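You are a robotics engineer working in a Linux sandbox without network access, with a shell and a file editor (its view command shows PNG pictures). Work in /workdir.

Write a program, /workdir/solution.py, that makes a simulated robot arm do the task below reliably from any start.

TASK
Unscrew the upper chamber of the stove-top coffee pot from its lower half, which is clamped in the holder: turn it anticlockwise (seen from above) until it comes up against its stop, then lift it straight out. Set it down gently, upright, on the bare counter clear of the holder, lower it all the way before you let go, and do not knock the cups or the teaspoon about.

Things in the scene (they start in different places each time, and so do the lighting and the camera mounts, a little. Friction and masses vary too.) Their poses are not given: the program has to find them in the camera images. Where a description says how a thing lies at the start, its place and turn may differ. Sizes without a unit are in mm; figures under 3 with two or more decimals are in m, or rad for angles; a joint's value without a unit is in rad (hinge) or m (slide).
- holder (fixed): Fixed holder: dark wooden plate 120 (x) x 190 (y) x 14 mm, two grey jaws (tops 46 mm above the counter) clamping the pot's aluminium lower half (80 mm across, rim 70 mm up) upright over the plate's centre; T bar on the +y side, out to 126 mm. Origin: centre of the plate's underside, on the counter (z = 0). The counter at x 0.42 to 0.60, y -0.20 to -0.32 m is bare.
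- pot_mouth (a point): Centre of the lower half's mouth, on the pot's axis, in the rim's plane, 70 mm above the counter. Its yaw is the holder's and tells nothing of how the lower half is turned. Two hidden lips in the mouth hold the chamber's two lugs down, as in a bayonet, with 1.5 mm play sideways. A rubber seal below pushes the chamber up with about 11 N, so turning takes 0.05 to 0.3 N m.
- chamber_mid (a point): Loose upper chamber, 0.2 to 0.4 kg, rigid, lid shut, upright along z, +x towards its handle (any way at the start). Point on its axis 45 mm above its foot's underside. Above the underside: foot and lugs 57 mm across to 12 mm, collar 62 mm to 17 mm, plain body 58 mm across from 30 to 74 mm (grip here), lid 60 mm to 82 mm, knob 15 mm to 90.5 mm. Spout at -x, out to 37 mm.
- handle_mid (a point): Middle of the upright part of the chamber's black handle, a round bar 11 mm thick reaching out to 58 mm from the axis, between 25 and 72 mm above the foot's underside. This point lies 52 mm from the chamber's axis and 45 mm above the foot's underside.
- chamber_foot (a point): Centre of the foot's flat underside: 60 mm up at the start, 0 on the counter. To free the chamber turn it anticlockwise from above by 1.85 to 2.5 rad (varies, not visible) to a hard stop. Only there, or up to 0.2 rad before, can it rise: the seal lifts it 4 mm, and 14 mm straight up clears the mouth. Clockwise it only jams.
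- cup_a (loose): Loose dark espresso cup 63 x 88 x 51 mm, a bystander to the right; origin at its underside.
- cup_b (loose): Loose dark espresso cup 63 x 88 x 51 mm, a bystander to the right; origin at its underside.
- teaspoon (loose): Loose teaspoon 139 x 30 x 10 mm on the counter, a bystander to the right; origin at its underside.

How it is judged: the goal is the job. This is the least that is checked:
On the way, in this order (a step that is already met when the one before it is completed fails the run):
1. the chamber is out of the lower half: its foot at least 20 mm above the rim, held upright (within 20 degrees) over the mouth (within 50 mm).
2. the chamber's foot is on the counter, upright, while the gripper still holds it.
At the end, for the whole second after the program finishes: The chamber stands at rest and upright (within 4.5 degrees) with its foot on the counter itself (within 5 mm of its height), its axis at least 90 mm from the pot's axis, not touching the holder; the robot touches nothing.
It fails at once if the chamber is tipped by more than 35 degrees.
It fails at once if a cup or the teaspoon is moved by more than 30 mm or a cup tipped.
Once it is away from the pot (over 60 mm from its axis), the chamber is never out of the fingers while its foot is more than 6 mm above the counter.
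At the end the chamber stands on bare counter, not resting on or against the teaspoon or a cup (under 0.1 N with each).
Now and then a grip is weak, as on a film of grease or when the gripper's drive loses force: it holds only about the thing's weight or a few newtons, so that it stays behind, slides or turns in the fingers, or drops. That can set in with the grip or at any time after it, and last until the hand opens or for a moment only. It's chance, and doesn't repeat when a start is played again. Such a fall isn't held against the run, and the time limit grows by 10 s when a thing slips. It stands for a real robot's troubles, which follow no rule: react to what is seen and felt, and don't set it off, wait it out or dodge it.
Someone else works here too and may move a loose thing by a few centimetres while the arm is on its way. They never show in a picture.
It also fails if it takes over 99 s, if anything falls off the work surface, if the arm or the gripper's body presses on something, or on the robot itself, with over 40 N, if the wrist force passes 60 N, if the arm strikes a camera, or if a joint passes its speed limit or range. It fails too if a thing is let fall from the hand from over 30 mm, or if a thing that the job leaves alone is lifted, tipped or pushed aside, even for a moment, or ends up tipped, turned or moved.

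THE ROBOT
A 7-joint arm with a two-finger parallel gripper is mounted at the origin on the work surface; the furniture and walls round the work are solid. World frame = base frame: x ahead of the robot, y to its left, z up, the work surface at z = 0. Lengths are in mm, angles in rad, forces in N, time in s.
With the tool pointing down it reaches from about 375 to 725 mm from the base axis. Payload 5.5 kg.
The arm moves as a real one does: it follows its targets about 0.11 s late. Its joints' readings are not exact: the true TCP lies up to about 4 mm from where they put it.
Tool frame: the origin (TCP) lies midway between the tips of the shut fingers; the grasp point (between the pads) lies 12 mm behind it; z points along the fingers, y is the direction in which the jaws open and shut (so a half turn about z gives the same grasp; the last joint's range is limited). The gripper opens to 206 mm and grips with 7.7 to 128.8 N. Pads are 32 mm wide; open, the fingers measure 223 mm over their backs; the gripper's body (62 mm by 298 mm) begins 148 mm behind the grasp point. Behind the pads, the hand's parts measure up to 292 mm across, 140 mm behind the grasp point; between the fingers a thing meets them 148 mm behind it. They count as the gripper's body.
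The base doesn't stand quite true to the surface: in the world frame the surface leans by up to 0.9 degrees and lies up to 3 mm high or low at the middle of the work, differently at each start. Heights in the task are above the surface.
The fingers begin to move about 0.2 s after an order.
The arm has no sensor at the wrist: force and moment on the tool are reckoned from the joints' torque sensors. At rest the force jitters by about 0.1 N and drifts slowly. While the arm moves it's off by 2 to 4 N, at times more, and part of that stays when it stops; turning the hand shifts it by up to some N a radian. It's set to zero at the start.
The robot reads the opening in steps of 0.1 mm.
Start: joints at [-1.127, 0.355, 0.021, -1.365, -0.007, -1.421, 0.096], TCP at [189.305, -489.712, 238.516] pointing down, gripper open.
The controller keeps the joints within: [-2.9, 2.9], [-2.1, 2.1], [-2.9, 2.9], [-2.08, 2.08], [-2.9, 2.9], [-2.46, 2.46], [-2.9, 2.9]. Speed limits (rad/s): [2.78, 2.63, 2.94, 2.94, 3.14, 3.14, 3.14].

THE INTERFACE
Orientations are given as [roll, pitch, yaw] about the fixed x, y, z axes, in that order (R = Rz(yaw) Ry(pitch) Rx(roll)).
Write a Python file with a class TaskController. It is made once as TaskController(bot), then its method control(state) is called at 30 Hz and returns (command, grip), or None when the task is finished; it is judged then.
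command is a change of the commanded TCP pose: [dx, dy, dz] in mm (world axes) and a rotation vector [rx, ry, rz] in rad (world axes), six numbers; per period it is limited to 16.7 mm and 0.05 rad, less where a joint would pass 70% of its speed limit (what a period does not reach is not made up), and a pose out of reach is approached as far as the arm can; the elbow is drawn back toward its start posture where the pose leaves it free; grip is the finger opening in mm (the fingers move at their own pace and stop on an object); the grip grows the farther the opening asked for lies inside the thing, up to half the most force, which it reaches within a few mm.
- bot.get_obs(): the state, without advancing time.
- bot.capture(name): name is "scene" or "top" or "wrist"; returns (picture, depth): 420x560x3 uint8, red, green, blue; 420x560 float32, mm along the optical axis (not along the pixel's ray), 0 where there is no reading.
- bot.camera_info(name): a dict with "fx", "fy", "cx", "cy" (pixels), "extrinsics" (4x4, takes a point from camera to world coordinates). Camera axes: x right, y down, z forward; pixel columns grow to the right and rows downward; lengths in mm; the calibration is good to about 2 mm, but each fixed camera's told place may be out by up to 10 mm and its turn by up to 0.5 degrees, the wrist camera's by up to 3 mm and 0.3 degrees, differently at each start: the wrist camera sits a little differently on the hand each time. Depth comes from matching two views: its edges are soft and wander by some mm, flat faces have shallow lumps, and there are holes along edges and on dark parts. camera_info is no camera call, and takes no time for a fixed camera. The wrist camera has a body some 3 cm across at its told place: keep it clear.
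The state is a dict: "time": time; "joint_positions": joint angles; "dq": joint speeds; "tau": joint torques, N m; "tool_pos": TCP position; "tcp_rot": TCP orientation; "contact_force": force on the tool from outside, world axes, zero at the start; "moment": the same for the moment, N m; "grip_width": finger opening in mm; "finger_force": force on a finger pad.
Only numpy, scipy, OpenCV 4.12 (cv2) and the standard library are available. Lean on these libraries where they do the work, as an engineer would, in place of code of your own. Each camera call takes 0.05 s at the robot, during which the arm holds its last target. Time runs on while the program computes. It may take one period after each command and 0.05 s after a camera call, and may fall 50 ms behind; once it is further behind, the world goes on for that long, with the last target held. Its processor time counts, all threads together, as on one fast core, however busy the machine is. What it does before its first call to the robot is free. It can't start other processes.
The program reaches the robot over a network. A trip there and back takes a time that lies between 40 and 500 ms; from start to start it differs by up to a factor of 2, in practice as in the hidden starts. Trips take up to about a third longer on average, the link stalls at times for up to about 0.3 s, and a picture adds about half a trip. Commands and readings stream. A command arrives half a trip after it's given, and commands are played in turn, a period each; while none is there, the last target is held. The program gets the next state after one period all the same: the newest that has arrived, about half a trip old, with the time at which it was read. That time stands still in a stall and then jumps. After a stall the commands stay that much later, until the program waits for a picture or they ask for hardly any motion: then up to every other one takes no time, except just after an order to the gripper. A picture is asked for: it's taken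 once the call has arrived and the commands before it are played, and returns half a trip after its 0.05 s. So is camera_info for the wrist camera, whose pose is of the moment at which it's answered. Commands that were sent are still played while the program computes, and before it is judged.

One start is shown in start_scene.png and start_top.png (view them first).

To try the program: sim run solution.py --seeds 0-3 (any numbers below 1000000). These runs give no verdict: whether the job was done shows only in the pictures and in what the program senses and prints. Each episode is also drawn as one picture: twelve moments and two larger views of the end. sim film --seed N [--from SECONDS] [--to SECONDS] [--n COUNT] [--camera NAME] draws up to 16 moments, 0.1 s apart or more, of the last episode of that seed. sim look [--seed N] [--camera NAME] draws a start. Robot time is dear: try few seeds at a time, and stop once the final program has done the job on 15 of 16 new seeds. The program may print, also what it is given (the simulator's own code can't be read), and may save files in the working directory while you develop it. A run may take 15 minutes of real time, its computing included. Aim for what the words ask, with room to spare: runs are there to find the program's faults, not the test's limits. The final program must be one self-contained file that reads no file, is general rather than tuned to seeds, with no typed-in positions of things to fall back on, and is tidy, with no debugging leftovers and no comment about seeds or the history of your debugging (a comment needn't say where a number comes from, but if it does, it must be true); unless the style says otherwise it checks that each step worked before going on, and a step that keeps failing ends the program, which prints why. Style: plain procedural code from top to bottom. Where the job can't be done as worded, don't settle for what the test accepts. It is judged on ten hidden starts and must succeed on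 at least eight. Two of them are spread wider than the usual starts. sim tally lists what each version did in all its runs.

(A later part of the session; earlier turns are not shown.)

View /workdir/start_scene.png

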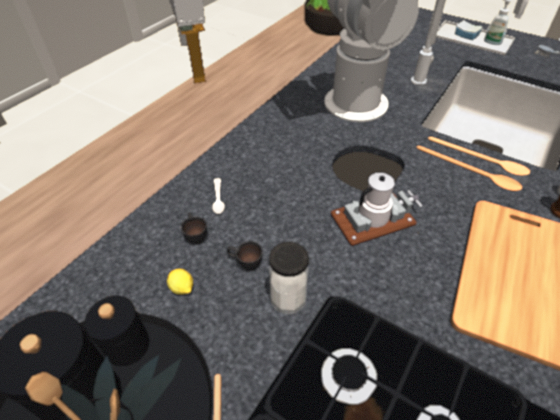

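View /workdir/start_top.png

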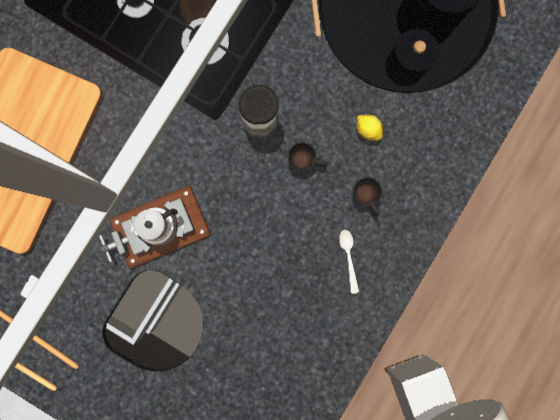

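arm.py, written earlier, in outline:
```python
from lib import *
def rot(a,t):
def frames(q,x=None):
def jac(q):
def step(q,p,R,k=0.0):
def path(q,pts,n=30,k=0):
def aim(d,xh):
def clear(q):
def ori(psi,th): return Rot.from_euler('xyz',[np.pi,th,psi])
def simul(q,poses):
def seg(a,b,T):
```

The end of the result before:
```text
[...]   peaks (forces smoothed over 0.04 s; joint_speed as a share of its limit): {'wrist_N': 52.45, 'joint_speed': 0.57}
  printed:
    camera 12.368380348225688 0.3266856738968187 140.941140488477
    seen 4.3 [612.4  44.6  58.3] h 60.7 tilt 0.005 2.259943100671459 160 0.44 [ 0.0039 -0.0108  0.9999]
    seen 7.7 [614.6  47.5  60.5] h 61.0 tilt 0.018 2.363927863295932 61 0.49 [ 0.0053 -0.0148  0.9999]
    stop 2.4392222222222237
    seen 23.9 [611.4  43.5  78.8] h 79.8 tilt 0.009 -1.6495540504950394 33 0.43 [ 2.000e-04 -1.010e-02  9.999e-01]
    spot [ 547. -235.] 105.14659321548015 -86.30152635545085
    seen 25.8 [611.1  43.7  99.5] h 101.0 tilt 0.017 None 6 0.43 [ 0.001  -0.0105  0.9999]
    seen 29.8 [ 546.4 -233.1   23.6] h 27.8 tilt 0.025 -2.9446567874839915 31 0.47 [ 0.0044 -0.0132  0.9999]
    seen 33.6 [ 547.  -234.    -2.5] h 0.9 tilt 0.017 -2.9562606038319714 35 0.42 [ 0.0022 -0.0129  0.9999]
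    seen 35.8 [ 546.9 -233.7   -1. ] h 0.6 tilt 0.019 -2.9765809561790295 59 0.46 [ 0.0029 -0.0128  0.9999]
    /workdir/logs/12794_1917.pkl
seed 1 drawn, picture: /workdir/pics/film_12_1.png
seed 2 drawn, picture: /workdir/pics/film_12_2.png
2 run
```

```bash
cd /workdir; cat > tr.py <<'E'
from arm import *
import sys
rows=[]
for f in sys.argv[1:]:
    log,pics=pickle.load(open(f,'rb'))
    T=np.array([l[0]['time'] for l in log]);g=lambda k:np.array([l[0][k] for l in log]);PO=np.array([l[1] for l in log]);TC=np.array([l[2] for l in log])
    cl=np.array([clear(q) for q in g('joint_positions')[::3]]);print(f,'min clear',cl.min().round(),T[::3][cl.argmin()])
    i=np.argmax(g('finger_force')>1)
    S=[('F',g('contact_force'),-40,40),('M',g('moment'),-3,3),('pose-p0',PO[:,:3]-PO[i,:3],-10,10),('meas-cmd',g('tool_pos')-TC,-6,6),('w,ff,yaw*20',np.c_[g('grip_width'),g('finger_force'),PO[:,3]*20+40],0,80)]
    for n,Y,lo,hi in S:
        M=np.full((160,1700,3),255,'u1');sx=1700/T[-1]
        for t in range(0,int(T[-1]),2): cv2.line(M,(int(t*sx),0),(int(t*sx),160),(220,220,220));cv2.putText(M,str(t),(int(t*sx),157),0,.35,(0,0,0))
        for y in(0,40,80,120):cv2.line(M,(0,y),(1700,y),(200,200,200) if y else (0,0,0))
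        for k in range(3): cv2.polylines(M,[np.c_[T*sx,(hi-np.clip(Y[:,k],lo,hi))/(hi-lo)*160].astype('i4')],False,[(0,0,255),(0,160,0),(255,0,0)][k])
        cv2.putText(M,'%s %g..%g'%(n,lo,hi),(2,14),0,.5,(0,0,0));rows.append(M)
cv2.imwrite('v.png',np.vstack(rows))
E
python3 tr.py logs/13153_1660.pkl logs/12794_1917.pkl
```

View /workdir/v.png

View /workdir/pics/film_12_1.png

```text
logs/13153_1660.pkl min clear 41.0 23.9333
logs/12794_1917.pkl min clear 42.0 8.6667
```

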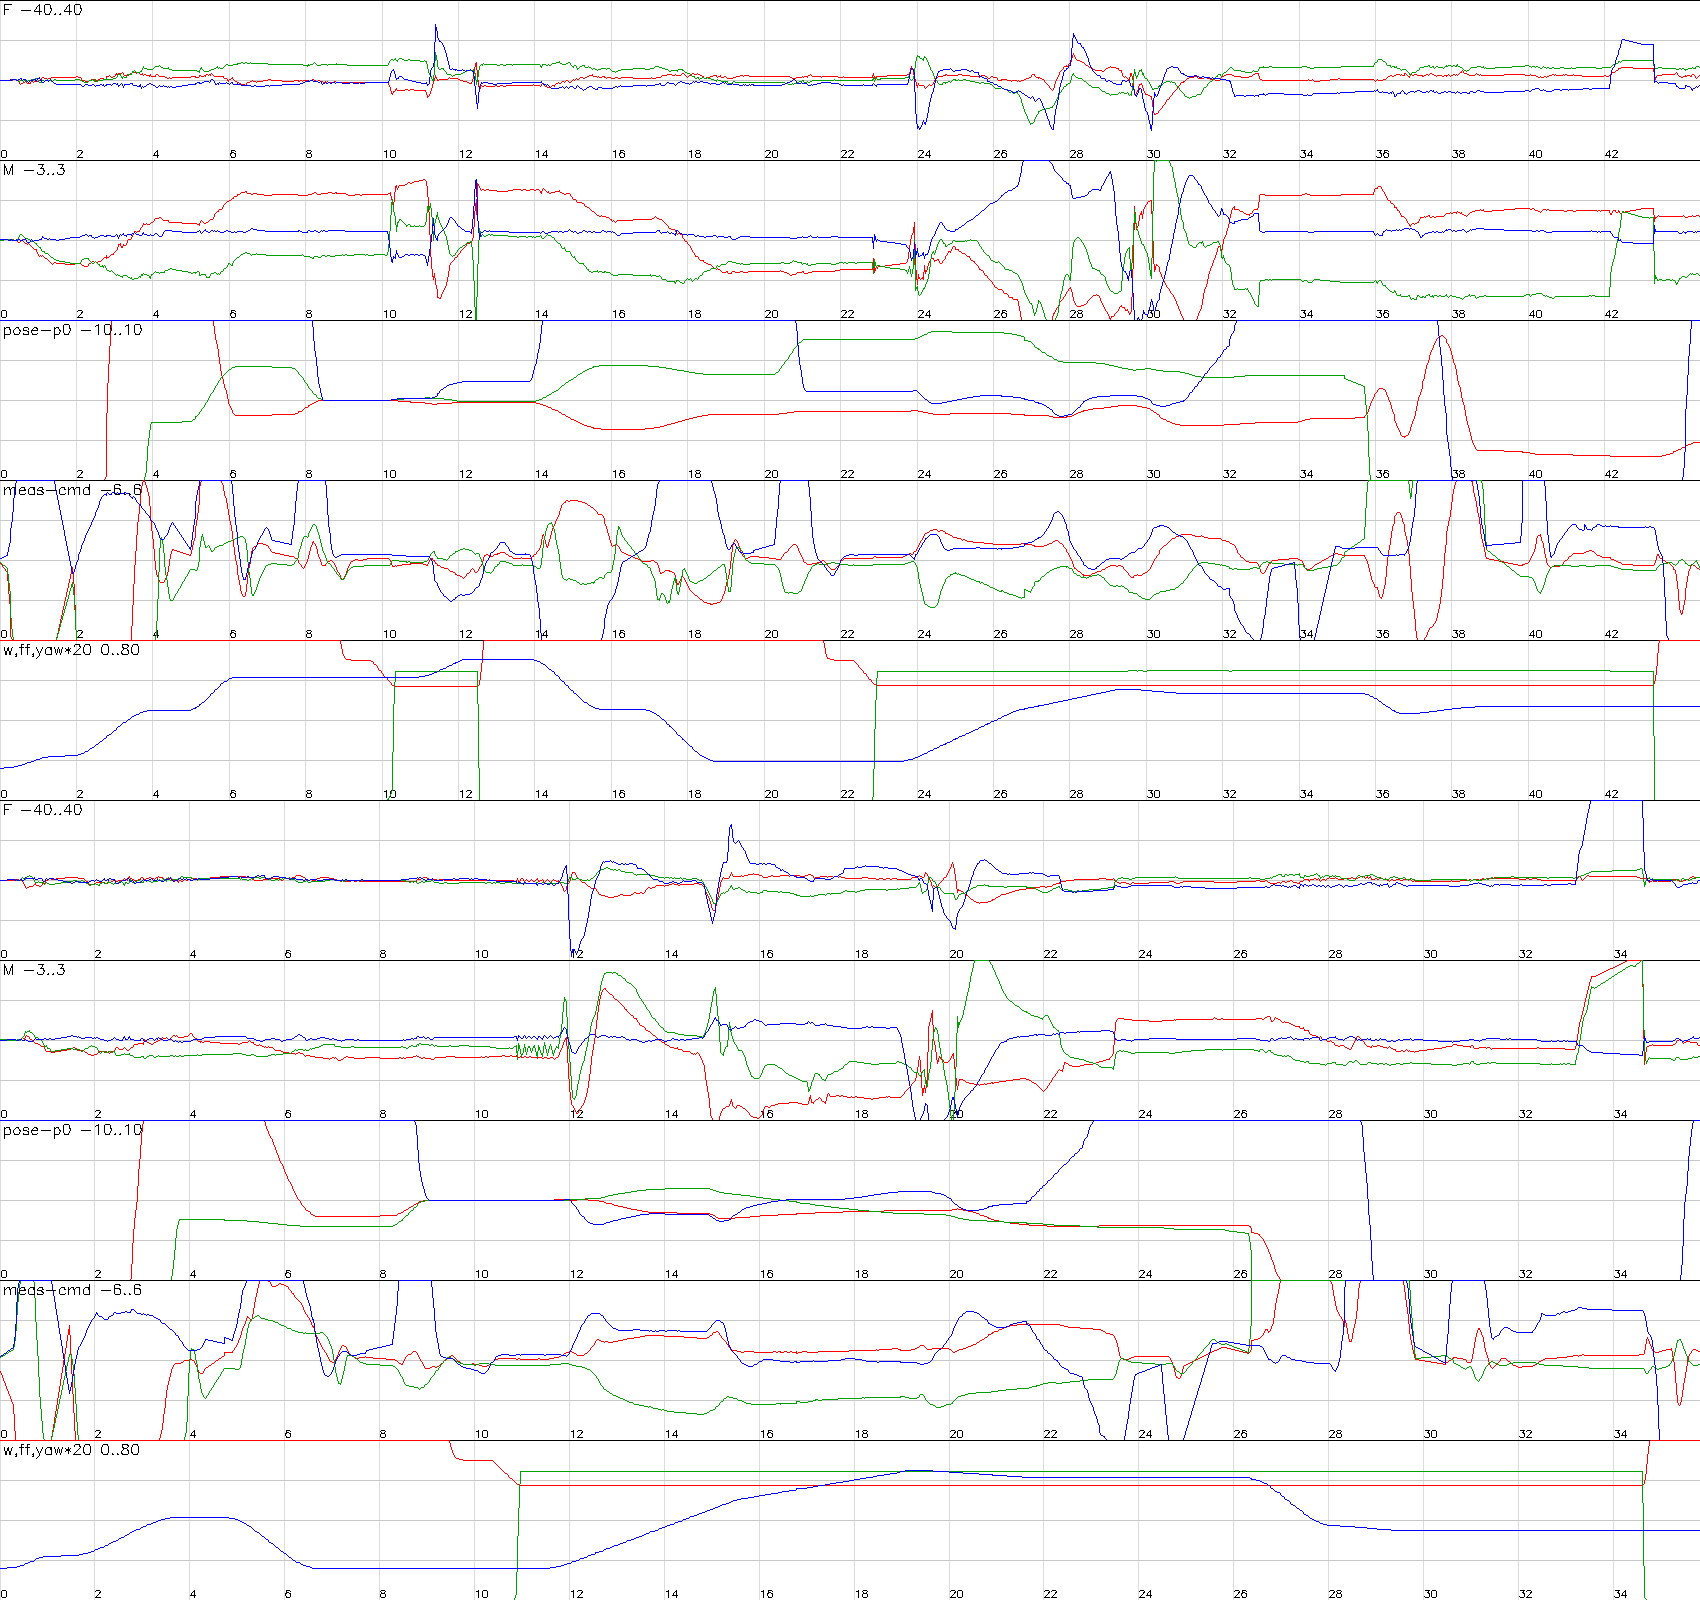

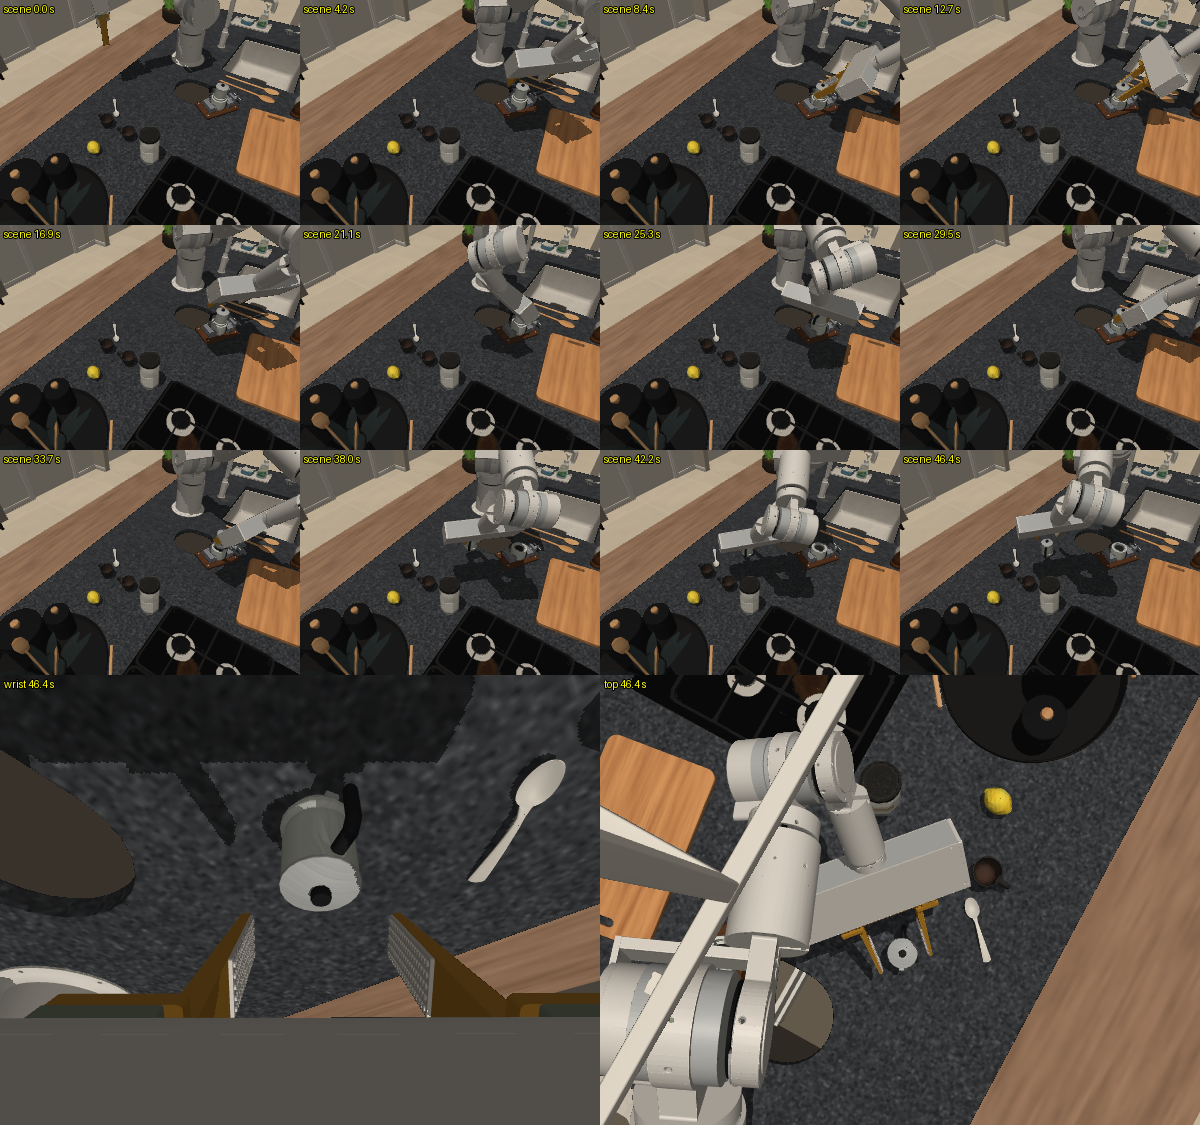

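```bash
cd /workdir; cat > t.py <<'E'
from arm import *
np.set_printoptions(suppress=True,linewidth=220)
for f,(a,b),rg in(('logs/13153_1660.pkl',(24,28.8),[(23.6,25),(28.8,31)]),('logs/12794_1917.pkl',(11.5,18.5),[(11.5,13),(14.6,15.8),(18.8,22),(33,34)])):
    log,pics=pickle.load(open(f,'rb'))
    T=np.array([l[0]['time'] for l in log]);g=lambda k:np.array([l[0][k] for l in log]);PO=np.array([l[1] for l in log]);TC=np.array([l[2] for l in log])
    RR=Rot.from_euler('xyz',g('tcp_rot'));Z=RR.apply([0,0,1]);i0=np.argmax(T>a-1.6)
    F=g('contact_force')-g('contact_force')[i0];M=g('moment')-g('moment')[i0];m=(T>a)&(T<b);C=np.cross(Z,F)
    c=np.linalg.lstsq(np.c_[C[m,2],np.ones(m.sum())],M[m,2],rcond=None);print(c[0],c[1])
    for k in(0,1):print(np.linalg.lstsq(np.c_[C[m,k],np.ones(m.sum()),T[m]],M[m,k],rcond=None)[0])
    Mg=M-.27*C;G=g('tool_pos')-12*Z
    for x,y in rg:
        print()
        for i in np.nonzero((T>x)&(T<y))[0][::3]: print('%.2f'%T[i],F[i].round(1),Mg[i].round(2),(G[i]-G[i0]).round(2),(PO[i,:3]-PO[i0,:3]).round(2),PO[i,3].round(3),g('tcp_rot')[i,2].round(3))
E
python3 t.py
```

```text
[0.32821245 0.55555363] [14.20886425]
[ 0.30314836 -2.08603909  0.08322392]
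[ 0.27549164  3.69183403 -0.15113122]

23.63 [1.  1.1 0.4] [-0.05 -0.09 -0.01] [0.09 0.03 0.06] [0. 0. 0.] -1.028 -1.051
23.73 [1.1 1.2 0.4] [-0.06 -0.09 -0.  ] [0.08 0.04 0.06] [0. 0. 0.] -1.012 -1.051
23.81 [2.1 1.  4.2] [-0.   -0.09 -0.05] [0.07 0.03 0.03] [0. 0. 0.] -0.988 -1.05
23.93 [-0.9  3.3  5.8] [0.23 0.17 0.01] [ 0.07 -0.09 -0.2 ] [0.03 0.01 0.07] -0.956 -1.043
24.03 [ -3.2  11.9 -20.4] [ 0.22  0.04 -0.04] [ 0.29 -0.99  0.18] [-0.    0.15 -0.13] -0.916 -1.027
24.13 [ -4.1  10.4 -19.7] [ 0.28 -0.06 -0.19] [ 0.57 -2.21  0.19] [-0.1   0.4  -0.62] -0.871 -1.004
24.23 [ -5.5  11.5 -19.5] [ 0.1  -0.05 -0.21] [ 0.85 -2.92  0.21] [-0.2   0.63 -1.06] -0.826 -0.972
24.32 [-3.8  7.3 -9.8] [ 0.04 -0.1  -0.14] [ 0.9  -2.93  0.15] [-0.3   0.84 -1.4 ] -0.781 -0.934
24.43 [-3.3  3.5 -2.4] [-0.   -0.01 -0.  ] [ 1.01 -2.93  0.07] [-0.38  0.95 -1.55] -0.736 -0.889
24.53 [-0.3 -0.8  5.2] [-0.11 -0.02  0.22] [ 0.96 -2.73 -0.02] [-0.39  0.96 -1.56] -0.691 -0.837
24.62 [ 0.4 -2.2  7.2] [-0.15  0.07  0.36] [ 1.01 -1.86 -0.4 ] [-0.39  0.94 -1.5 ] -0.646 -0.793
24.73 [ 1.1 -1.5  8. ] [-0.17 -0.14  0.29] [ 0.93 -1.07 -0.92] [-0.39  0.92 -1.41] -0.601 -0.742
24.82 [ 1.  -0.5  7.9] [-0.08 -0.16  0.3 ] [ 0.79 -0.75 -0.9 ] [-0.37  0.9  -1.31] -0.556 -0.7
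24.93 [ 1.1 -0.2  7.6] [ 0.05 -0.07  0.33] [ 0.71 -0.62 -0.72] [-0.36  0.89 -1.2 ] -0.511 -0.654

28.83 [ 3.3 -4.9  3.5] [ 0.15 -0.25  0.85] [-0.15 -4.34 -1.32] [ 0.36 -3.06 -0.66] 0.679 0.613
28.93 [ 3.7 -6.   2.7] [-0.03 -0.19  0.95] [ 0.07 -4.71 -1.08] [ 0.4  -3.13 -0.63] 0.699 0.633
29.03 [ 5.  -7.1  2.2] [-0.09 -0.26  0.95] [ 0.31 -5.11 -0.95] [ 0.46 -3.23 -0.6 ] 0.719 0.652
29.13 [ 5.  -7.   1.1] [-0.19 -0.23  0.39] [ 0.46 -5.38 -0.89] [ 0.54 -3.35 -0.58] 0.739 0.67
29.23 [ 4.6 -6.9  0.4] [-0.11 -0.25 -0.83] [ 0.48 -5.44 -0.91] [ 0.62 -3.47 -0.58] 0.759 0.687
29.32 [ 3.3 -6.5  0.3] [-0.01 -0.41 -2.01] [ 0.47 -5.45 -0.94] [ 0.68 -3.57 -0.59] 0.759 0.702
29.43 [-0.2 -6.3  2.3] [ 0.15 -0.29 -2.09] [ 0.18 -5.57 -0.79] [ 0.71 -3.66 -0.59] 0.759 0.722
29.52 [-1.  -6.4  2.4] [ 0.05  0.03 -2.31] [-0.24 -5.74 -0.6 ] [ 0.7  -3.75 -0.57] 0.759 0.743
29.62 [ 1.8 -7.4 -0.4] [-0.08  0.1  -2.38] [-0.65 -5.92 -0.46] [ 0.7  -3.85 -0.56] 0.759 0.757
29.73 [-8.   0.9 -5.7] [ 0.66  0.4  -2.09] [-0.54 -5.95 -0.35] [ 0.65 -3.85 -0.59] 0.759 0.764
29.83 [-3.5  5.1 -1.6] [ 0.75  0.44 -2.08] [-0.7  -6.1  -0.26] [ 0.54 -3.81 -0.68] 0.751 0.766
29.93 [-6.   3.2 -7.5] [ 0.73  0.41 -1.61] [-0.71 -6.12 -0.2 ] [ 0.47 -3.75 -0.74] 0.743 0.767
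30.02 [ -8.6   0.4 -13.6] [ 0.83  0.31 -1.86] [-0.73 -6.12  0.02] [ 0.33 -3.72 -0.96] 0.735 0.767
30.12 [ -9.6  -3.2 -22.7] [ 0.61  0.31 -1.61] [-0.61 -5.97  0.27] [ 0.13 -3.74 -1.33] 0.727 0.764
30.22 [-18.7  -4.3  -3.9] [ 0.39  0.82 -1.2 ] [-0.4  -5.83  0.31] [-0.16 -3.83 -1.69] 0.719 0.76
30.33 [-16.7  -2.8  -2.2] [ 0.39  0.76 -0.76] [-0.28 -5.79  0.32] [-0.54 -3.92 -1.82] 0.711 0.753
30.41 [-15.7  -2.4   0.3] [ 0.34  0.74 -0.41] [-0.25 -5.76  0.33] [-0.89 -3.98 -1.88] 0.703 0.749
30.53 [-12.2  -0.5   7.3] [0.35 0.67 0.12] [-0.25 -5.73  0.27] [-1.18 -4.01 -1.83] 0.695 0.74
30.63 [-9.4 -0.9  8.7] [0.35 0.58 0.45] [-0.24 -5.67  0.19] [-1.41 -4.03 -1.7 ] 0.687 0.733
30.71 [-7.7 -1.2  9.1] [0.29 0.44 0.76] [-0.22 -5.6   0.14] [-1.58 -4.04 -1.54] 0.679 0.727
30.83 [-4.7 -3.3  8.3] [0.24 0.32 1.  ] [-0.2  -5.46  0.08] [-1.71 -4.08 -1.4 ] 0.671 0.718
30.93 [-2.7 -5.6  6.1] [0.13 0.25 1.14] [-0.21 -5.3   0.08] [-1.79 -4.15 -1.28] 0.663 0.71
[ 0.29896655 -0.00726948] [2.03915244]
[ 0.27652865  0.60806085 -0.05063365]
[ 0.2788361   2.19061154 -0.16574944]

11.51 [ 0.  -0.2 -2.2] [ 0.22 -0.07  0.02] [ 0.35 -0.02  1.08] [0. 0. 0.] -1.209 -1.212
11.60 [-0.8 -0.1 -2.5] [ 0.2  -0.04  0.02] [ 0.36 -0.02  1.09] [0. 0. 0.] -1.198 -1.212
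11.69 [-0.  -0.1 -3.4] [ 0.23 -0.08  0.02] [ 0.34 -0.03  1.09] [ 0. -0. -0.] -1.18 -1.212
11.80 [-1.1  0.2 -1.4] [ 0.19 -0.01  0.  ] [ 0.36 -0.04  1.08] [ 0. -0. -0.] -1.153 -1.211
11.89 [-5.3 -0.2  5.2] [ 0.2   0.3  -0.04] [ 0.44 -0.04  1.02] [-0.01 -0.    0.01] -1.118 -1.209
12.00 [ -0.8   2.5 -26.7] [ 0.35  0.32 -0.2 ] [ 0.42 -0.12  1.21] [-0.06  0.    0.01] -1.076 -1.194
12.10 [  3.9   1.7 -35.2] [ 0.4   0.15 -0.24] [ 0.23 -0.22  1.31] [-0.03  0.05 -0.68] -1.031 -1.171
12.21 [  0.7   1.5 -33.9] [ 0.29  0.22 -0.23] [ 0.16 -0.3   1.34] [ 0.03  0.09 -1.51] -0.986 -1.137
12.31 [ -1.    1.3 -28.3] [ 0.12  0.33 -0.14] [ 0.22 -0.41  1.3 ] [ 0.03  0.12 -2.24] -0.941 -1.099
12.40 [ -2.8   1.4 -17.6] [-0.05  0.3  -0.1 ] [ 0.42 -0.55  1.25] [-0.    0.15 -2.78] -0.896 -1.059
12.51 [-3.8  2.7 -5.1] [ 0.05  0.34 -0.03] [ 0.85 -0.84  1.17] [-0.07  0.18 -3.03] -0.851 -1.011
12.58 [-5.3  5.2  0.6] [ 0.18  0.24 -0.11] [ 1.22 -1.22  1.13] [-0.12  0.22 -3.07] -0.806 -0.978
12.71 [-7.6  6.8  8.9] [ 0.18  0.21 -0.1 ] [ 0.94 -1.82  0.91] [-0.23  0.32 -3.  ] -0.761 -0.924
12.78 [-7.9  7.7  8.6] [-0.05  0.3  -0.09] [ 0.79 -1.97  0.75] [-0.38  0.45 -2.84] -0.716 -0.894
12.90 [-8.3  6.7  8.3] [ 0.06  0.15 -0.14] [ 0.64 -2.12  0.48] [-0.55  0.59 -2.67] -0.671 -0.838

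14.61 [-1.8  2.3 -0.8] [-0.47  0.02  0.14] [ 0.29 -2.92  1.05] [-1.64  1.42 -1.78] 0.094 -0.07
14.71 [-1.7  1.5 -1.7] [-0.18  0.1   0.09] [ 0.27 -2.95  1.03] [-1.64  1.42 -1.78] 0.139 -0.025
14.81 [-2.7  0.4 -2. ] [-0.27 -0.17  0.02] [ 0.28 -2.92  1.03] [-1.64  1.42 -1.78] 0.184 0.02
14.91 [ -6.8  -3.4 -11.1] [-0.34 -0.05 -0.02] [ 0.33 -2.82  1.08] [-1.69  1.4  -1.84] 0.229 0.065
15.01 [-14.3  -8.9 -22.2] [-0.68 -0.05 -0.11] [ 0.44 -2.75  1.18] [-1.87  1.29 -2.15] 0.274 0.11
15.11 [-11.4  -9.7  -9.1] [-0.81 -0.43 -0.04] [ 0.34 -2.72  1.08] [-2.18  1.08 -2.56] 0.319 0.156
15.19 [-1.7 -5.8  2.2] [-0.57 -0.84 -0.01] [-0.04 -2.57  0.93] [-2.33  0.92 -2.65] 0.364 0.194
15.30 [ 0.8 -4.6  8.5] [-0.55 -0.5   0.11] [-0.5  -2.29  0.14] [-2.33  0.83 -2.56] 0.409 0.243
15.41 [ 3.9 -1.5 27.3] [-0.63 -0.79  0.08] [-1.02 -2.34 -0.78] [-2.31  0.76 -2.27] 0.453 0.291
15.49 [ 2.1 -3.1 17.8] [-0.71 -0.81  0.12] [-0.95 -2.42 -0.71] [-2.25  0.7  -1.78] 0.49 0.329
15.60 [ 2.2 -2.8 17.6] [-0.67 -0.99  0.11] [-1.05 -2.61 -0.76] [-2.2   0.64 -1.4 ] 0.519 0.377
15.71 [ 2.5 -4.5 13.5] [-0.39 -0.83  0.02] [-1.03 -2.72 -0.74] [-2.16  0.57 -1.06] 0.541 0.426

18.81 [ 0.8 -3.2  5.4] [-0.28 -0.65  0.19] [ 0.09 -4.25  1.5 ] [-1.36 -1.61  0.93] 1.161 1.079
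18.91 [ 0.6 -3.1  4.9] [-0.37 -0.61  0.18] [ 0.11 -4.28  1.58] [-1.35 -1.66  0.99] 1.181 1.099
18.97 [ 0.5 -3.   4.2] [-0.43 -0.65 -0.02] [ 0.07 -4.3   1.6 ] [-1.34 -1.69  1.05] 1.201 1.11
18.97 [ 0.5 -3.   4.2] [-0.43 -0.65 -0.02] [ 0.07 -4.3   1.6 ] [-1.34 -1.73  1.09] 1.221 1.11
19.20 [ 0.9 -2.4  1.9] [-0.29 -0.68 -2.26] [ 0.01 -4.39  1.59] [-1.33 -1.75  1.11] 1.228 1.15
19.28 [ 1.5 -2.1  1.5] [-0.22 -0.64 -3.26] [ 0.04 -4.4   1.59] [-1.33 -1.75  1.11] 1.228 1.164
19.41 [ 2.1 -1.6  0. ] [ 0.17 -0.58 -3.47] [ 0.19 -4.07  1.47] [-1.33 -1.75  1.11] 1.228 1.188
19.51 [ 3.9 -4.4 -2.3] [-0.34 -0.3  -2.89] [-0.03 -4.42  1.52] [-1.32 -1.78  1.11] 1.228 1.208
19.61 [  0.2   2.4 -11.3] [-0.1  -0.39 -3.14] [-0.17 -4.79  1.62] [-1.29 -1.8   1.04] 1.228 1.216
19.71 [-3.3  0.  -4.3] [ 0.06 -0.   -2.94] [-0.15 -4.93  2.03] [-1.32 -1.77  0.85] 1.222 1.222
19.81 [-1.5 -2.3 -8.8] [-0.05 -0.07 -3.2 ] [-0.21 -4.94  2.25] [-1.36 -1.79  0.79] 1.214 1.222
19.91 [  1.3  -5.2 -17.7] [-0.19 -0.17 -3.3 ] [-0.27 -4.87  2.42] [-1.37 -1.86  0.55] 1.206 1.222
20.01 [  4.8  -5.5 -21. ] [-0.3  -0.33 -3.26] [-0.34 -4.87  2.51] [-1.32 -1.97  0.16] 1.198 1.222
20.10 [  8.   -5.5 -24.8] [-0.31 -0.63 -3.01] [-0.44 -4.83  2.66] [-1.18 -2.09 -0.33] 1.19 1.22
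20.19 [ -4.6  -6.8 -16.9] [-0.47  0.02 -2.63] [-0.27 -4.62  2.94] [-1.14 -2.25 -0.82] 1.182 1.216
20.30 [ -6.1  -5.3 -12.1] [-0.4   0.06 -2.05] [-0.26 -4.62  3.03] [-1.25 -2.38 -1.14] 1.174 1.209
20.40 [-7.9 -4.  -5.1] [-0.31  0.21 -1.65] [-0.26 -4.62  3.  ] [-1.39 -2.48 -1.32] 1.166 1.203
20.51 [-10.1  -2.4   2.7] [-0.18  0.32 -1.24] [-0.23 -4.63  2.94] [-1.54 -2.54 -1.37] 1.158 1.195
20.61 [-11.2  -1.3   7.7] [-0.12  0.41 -0.89] [-0.24 -4.65  2.86] [-1.73 -2.58 -1.29] 1.15 1.189
20.71 [-11.   -1.1   9.3] [-0.04  0.46 -0.58] [-0.26 -4.66  2.77] [-1.95 -2.61 -1.13] 1.142 1.182
20.81 [-10.8  -1.5   8.5] [ 0.03  0.37 -0.32] [-0.25 -4.66  2.67] [-2.17 -2.63 -0.94] 1.134 1.175
20.91 [-9.8 -1.8  6.9] [ 0.02  0.3  -0.06] [-0.26 -4.64  2.53] [-2.38 -2.66 -0.78] 1.126 1.167
21.01 [-8.5 -1.8  4.9] [-0.11  0.27  0.14] [-0.25 -4.62  2.48] [-2.56 -2.7  -0.66] 1.118 1.16
21.11 [-7.1 -1.8  3. ] [-0.24  0.27  0.28] [-0.25 -4.6   2.52] [-2.7  -2.73 -0.59] 1.11 1.152
21.20 [-6.7 -2.2  2.6] [-0.13  0.08  0.29] [-0.24 -4.6   2.64] [-2.81 -2.76 -0.55] 1.102 1.145
21.30 [-5.8 -1.9  2.4] [-0.2   0.13  0.33] [-0.23 -4.6   2.82] [-2.9  -2.79 -0.51] 1.094 1.137
21.40 [-5.1 -2.   2.2] [-0.16  0.16  0.31] [-0.24 -4.6   2.98] [-2.98 -2.82 -0.48] 1.086 1.129
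21.50 [-4.6 -1.8  2.6] [-0.15  0.14  0.31] [-0.25 -4.59  3.08] [-3.04 -2.84 -0.45] 1.078 1.121
21.61 [-4.3 -2.1  2.6] [-0.08  0.11  0.29] [-0.29 -4.58  3.15] [-3.09 -2.87 -0.42] 1.07 1.112
21.71 [-3.9 -2.3  3. ] [-0.08  0.1   0.28] [-0.31 -4.55  3.21] [-3.13 -2.89 -0.01] 1.068 1.105
21.80 [-3.6 -2.8  2.8] [-0.06  0.1   0.28] [-0.34 -4.52  3.26] [-3.16 -2.92  0.59] 1.068 1.097
21.90 [-3.3 -3.9  2.6] [0.07 0.13 0.21] [-0.37 -4.48  3.32] [-3.19 -2.96  1.19] 1.068 1.09

33.02 [ 0.1  2.6 -2.6] [-0.3  -0.42  0.1 ] [ -67.36 -281.85  -61.09] [ -67.87 -281.74  -65.37] -0.255 -0.252
33.12 [-0.1  2.5 -2.7] [-0.26 -0.47  0.07] [ -67.31 -281.87  -61.59] [ -67.87 -281.73  -65.97] -0.255 -0.252
33.23 [0.1 2.3 1.9] [-0.11 -0.5   0.03] [ -67.27 -281.88  -62.07] [ -67.88 -281.72  -66.57] -0.255 -0.252
33.33 [ 0.9  3.6 15.9] [ 0.18 -0.49  0.02] [ -67.26 -281.93  -62.17] [ -67.88 -281.72  -66.77] -0.255 -0.251
33.42 [ 2.   4.5 28.5] [ 0.44 -0.51 -0.01] [ -67.26 -281.95  -62.25] [ -67.88 -281.72  -66.77] -0.255 -0.251
33.51 [ 2.1  5.3 38.1] [ 0.61 -0.51 -0.03] [ -67.24 -281.98  -62.3 ] [ -67.88 -281.72  -66.77] -0.255 -0.251
```

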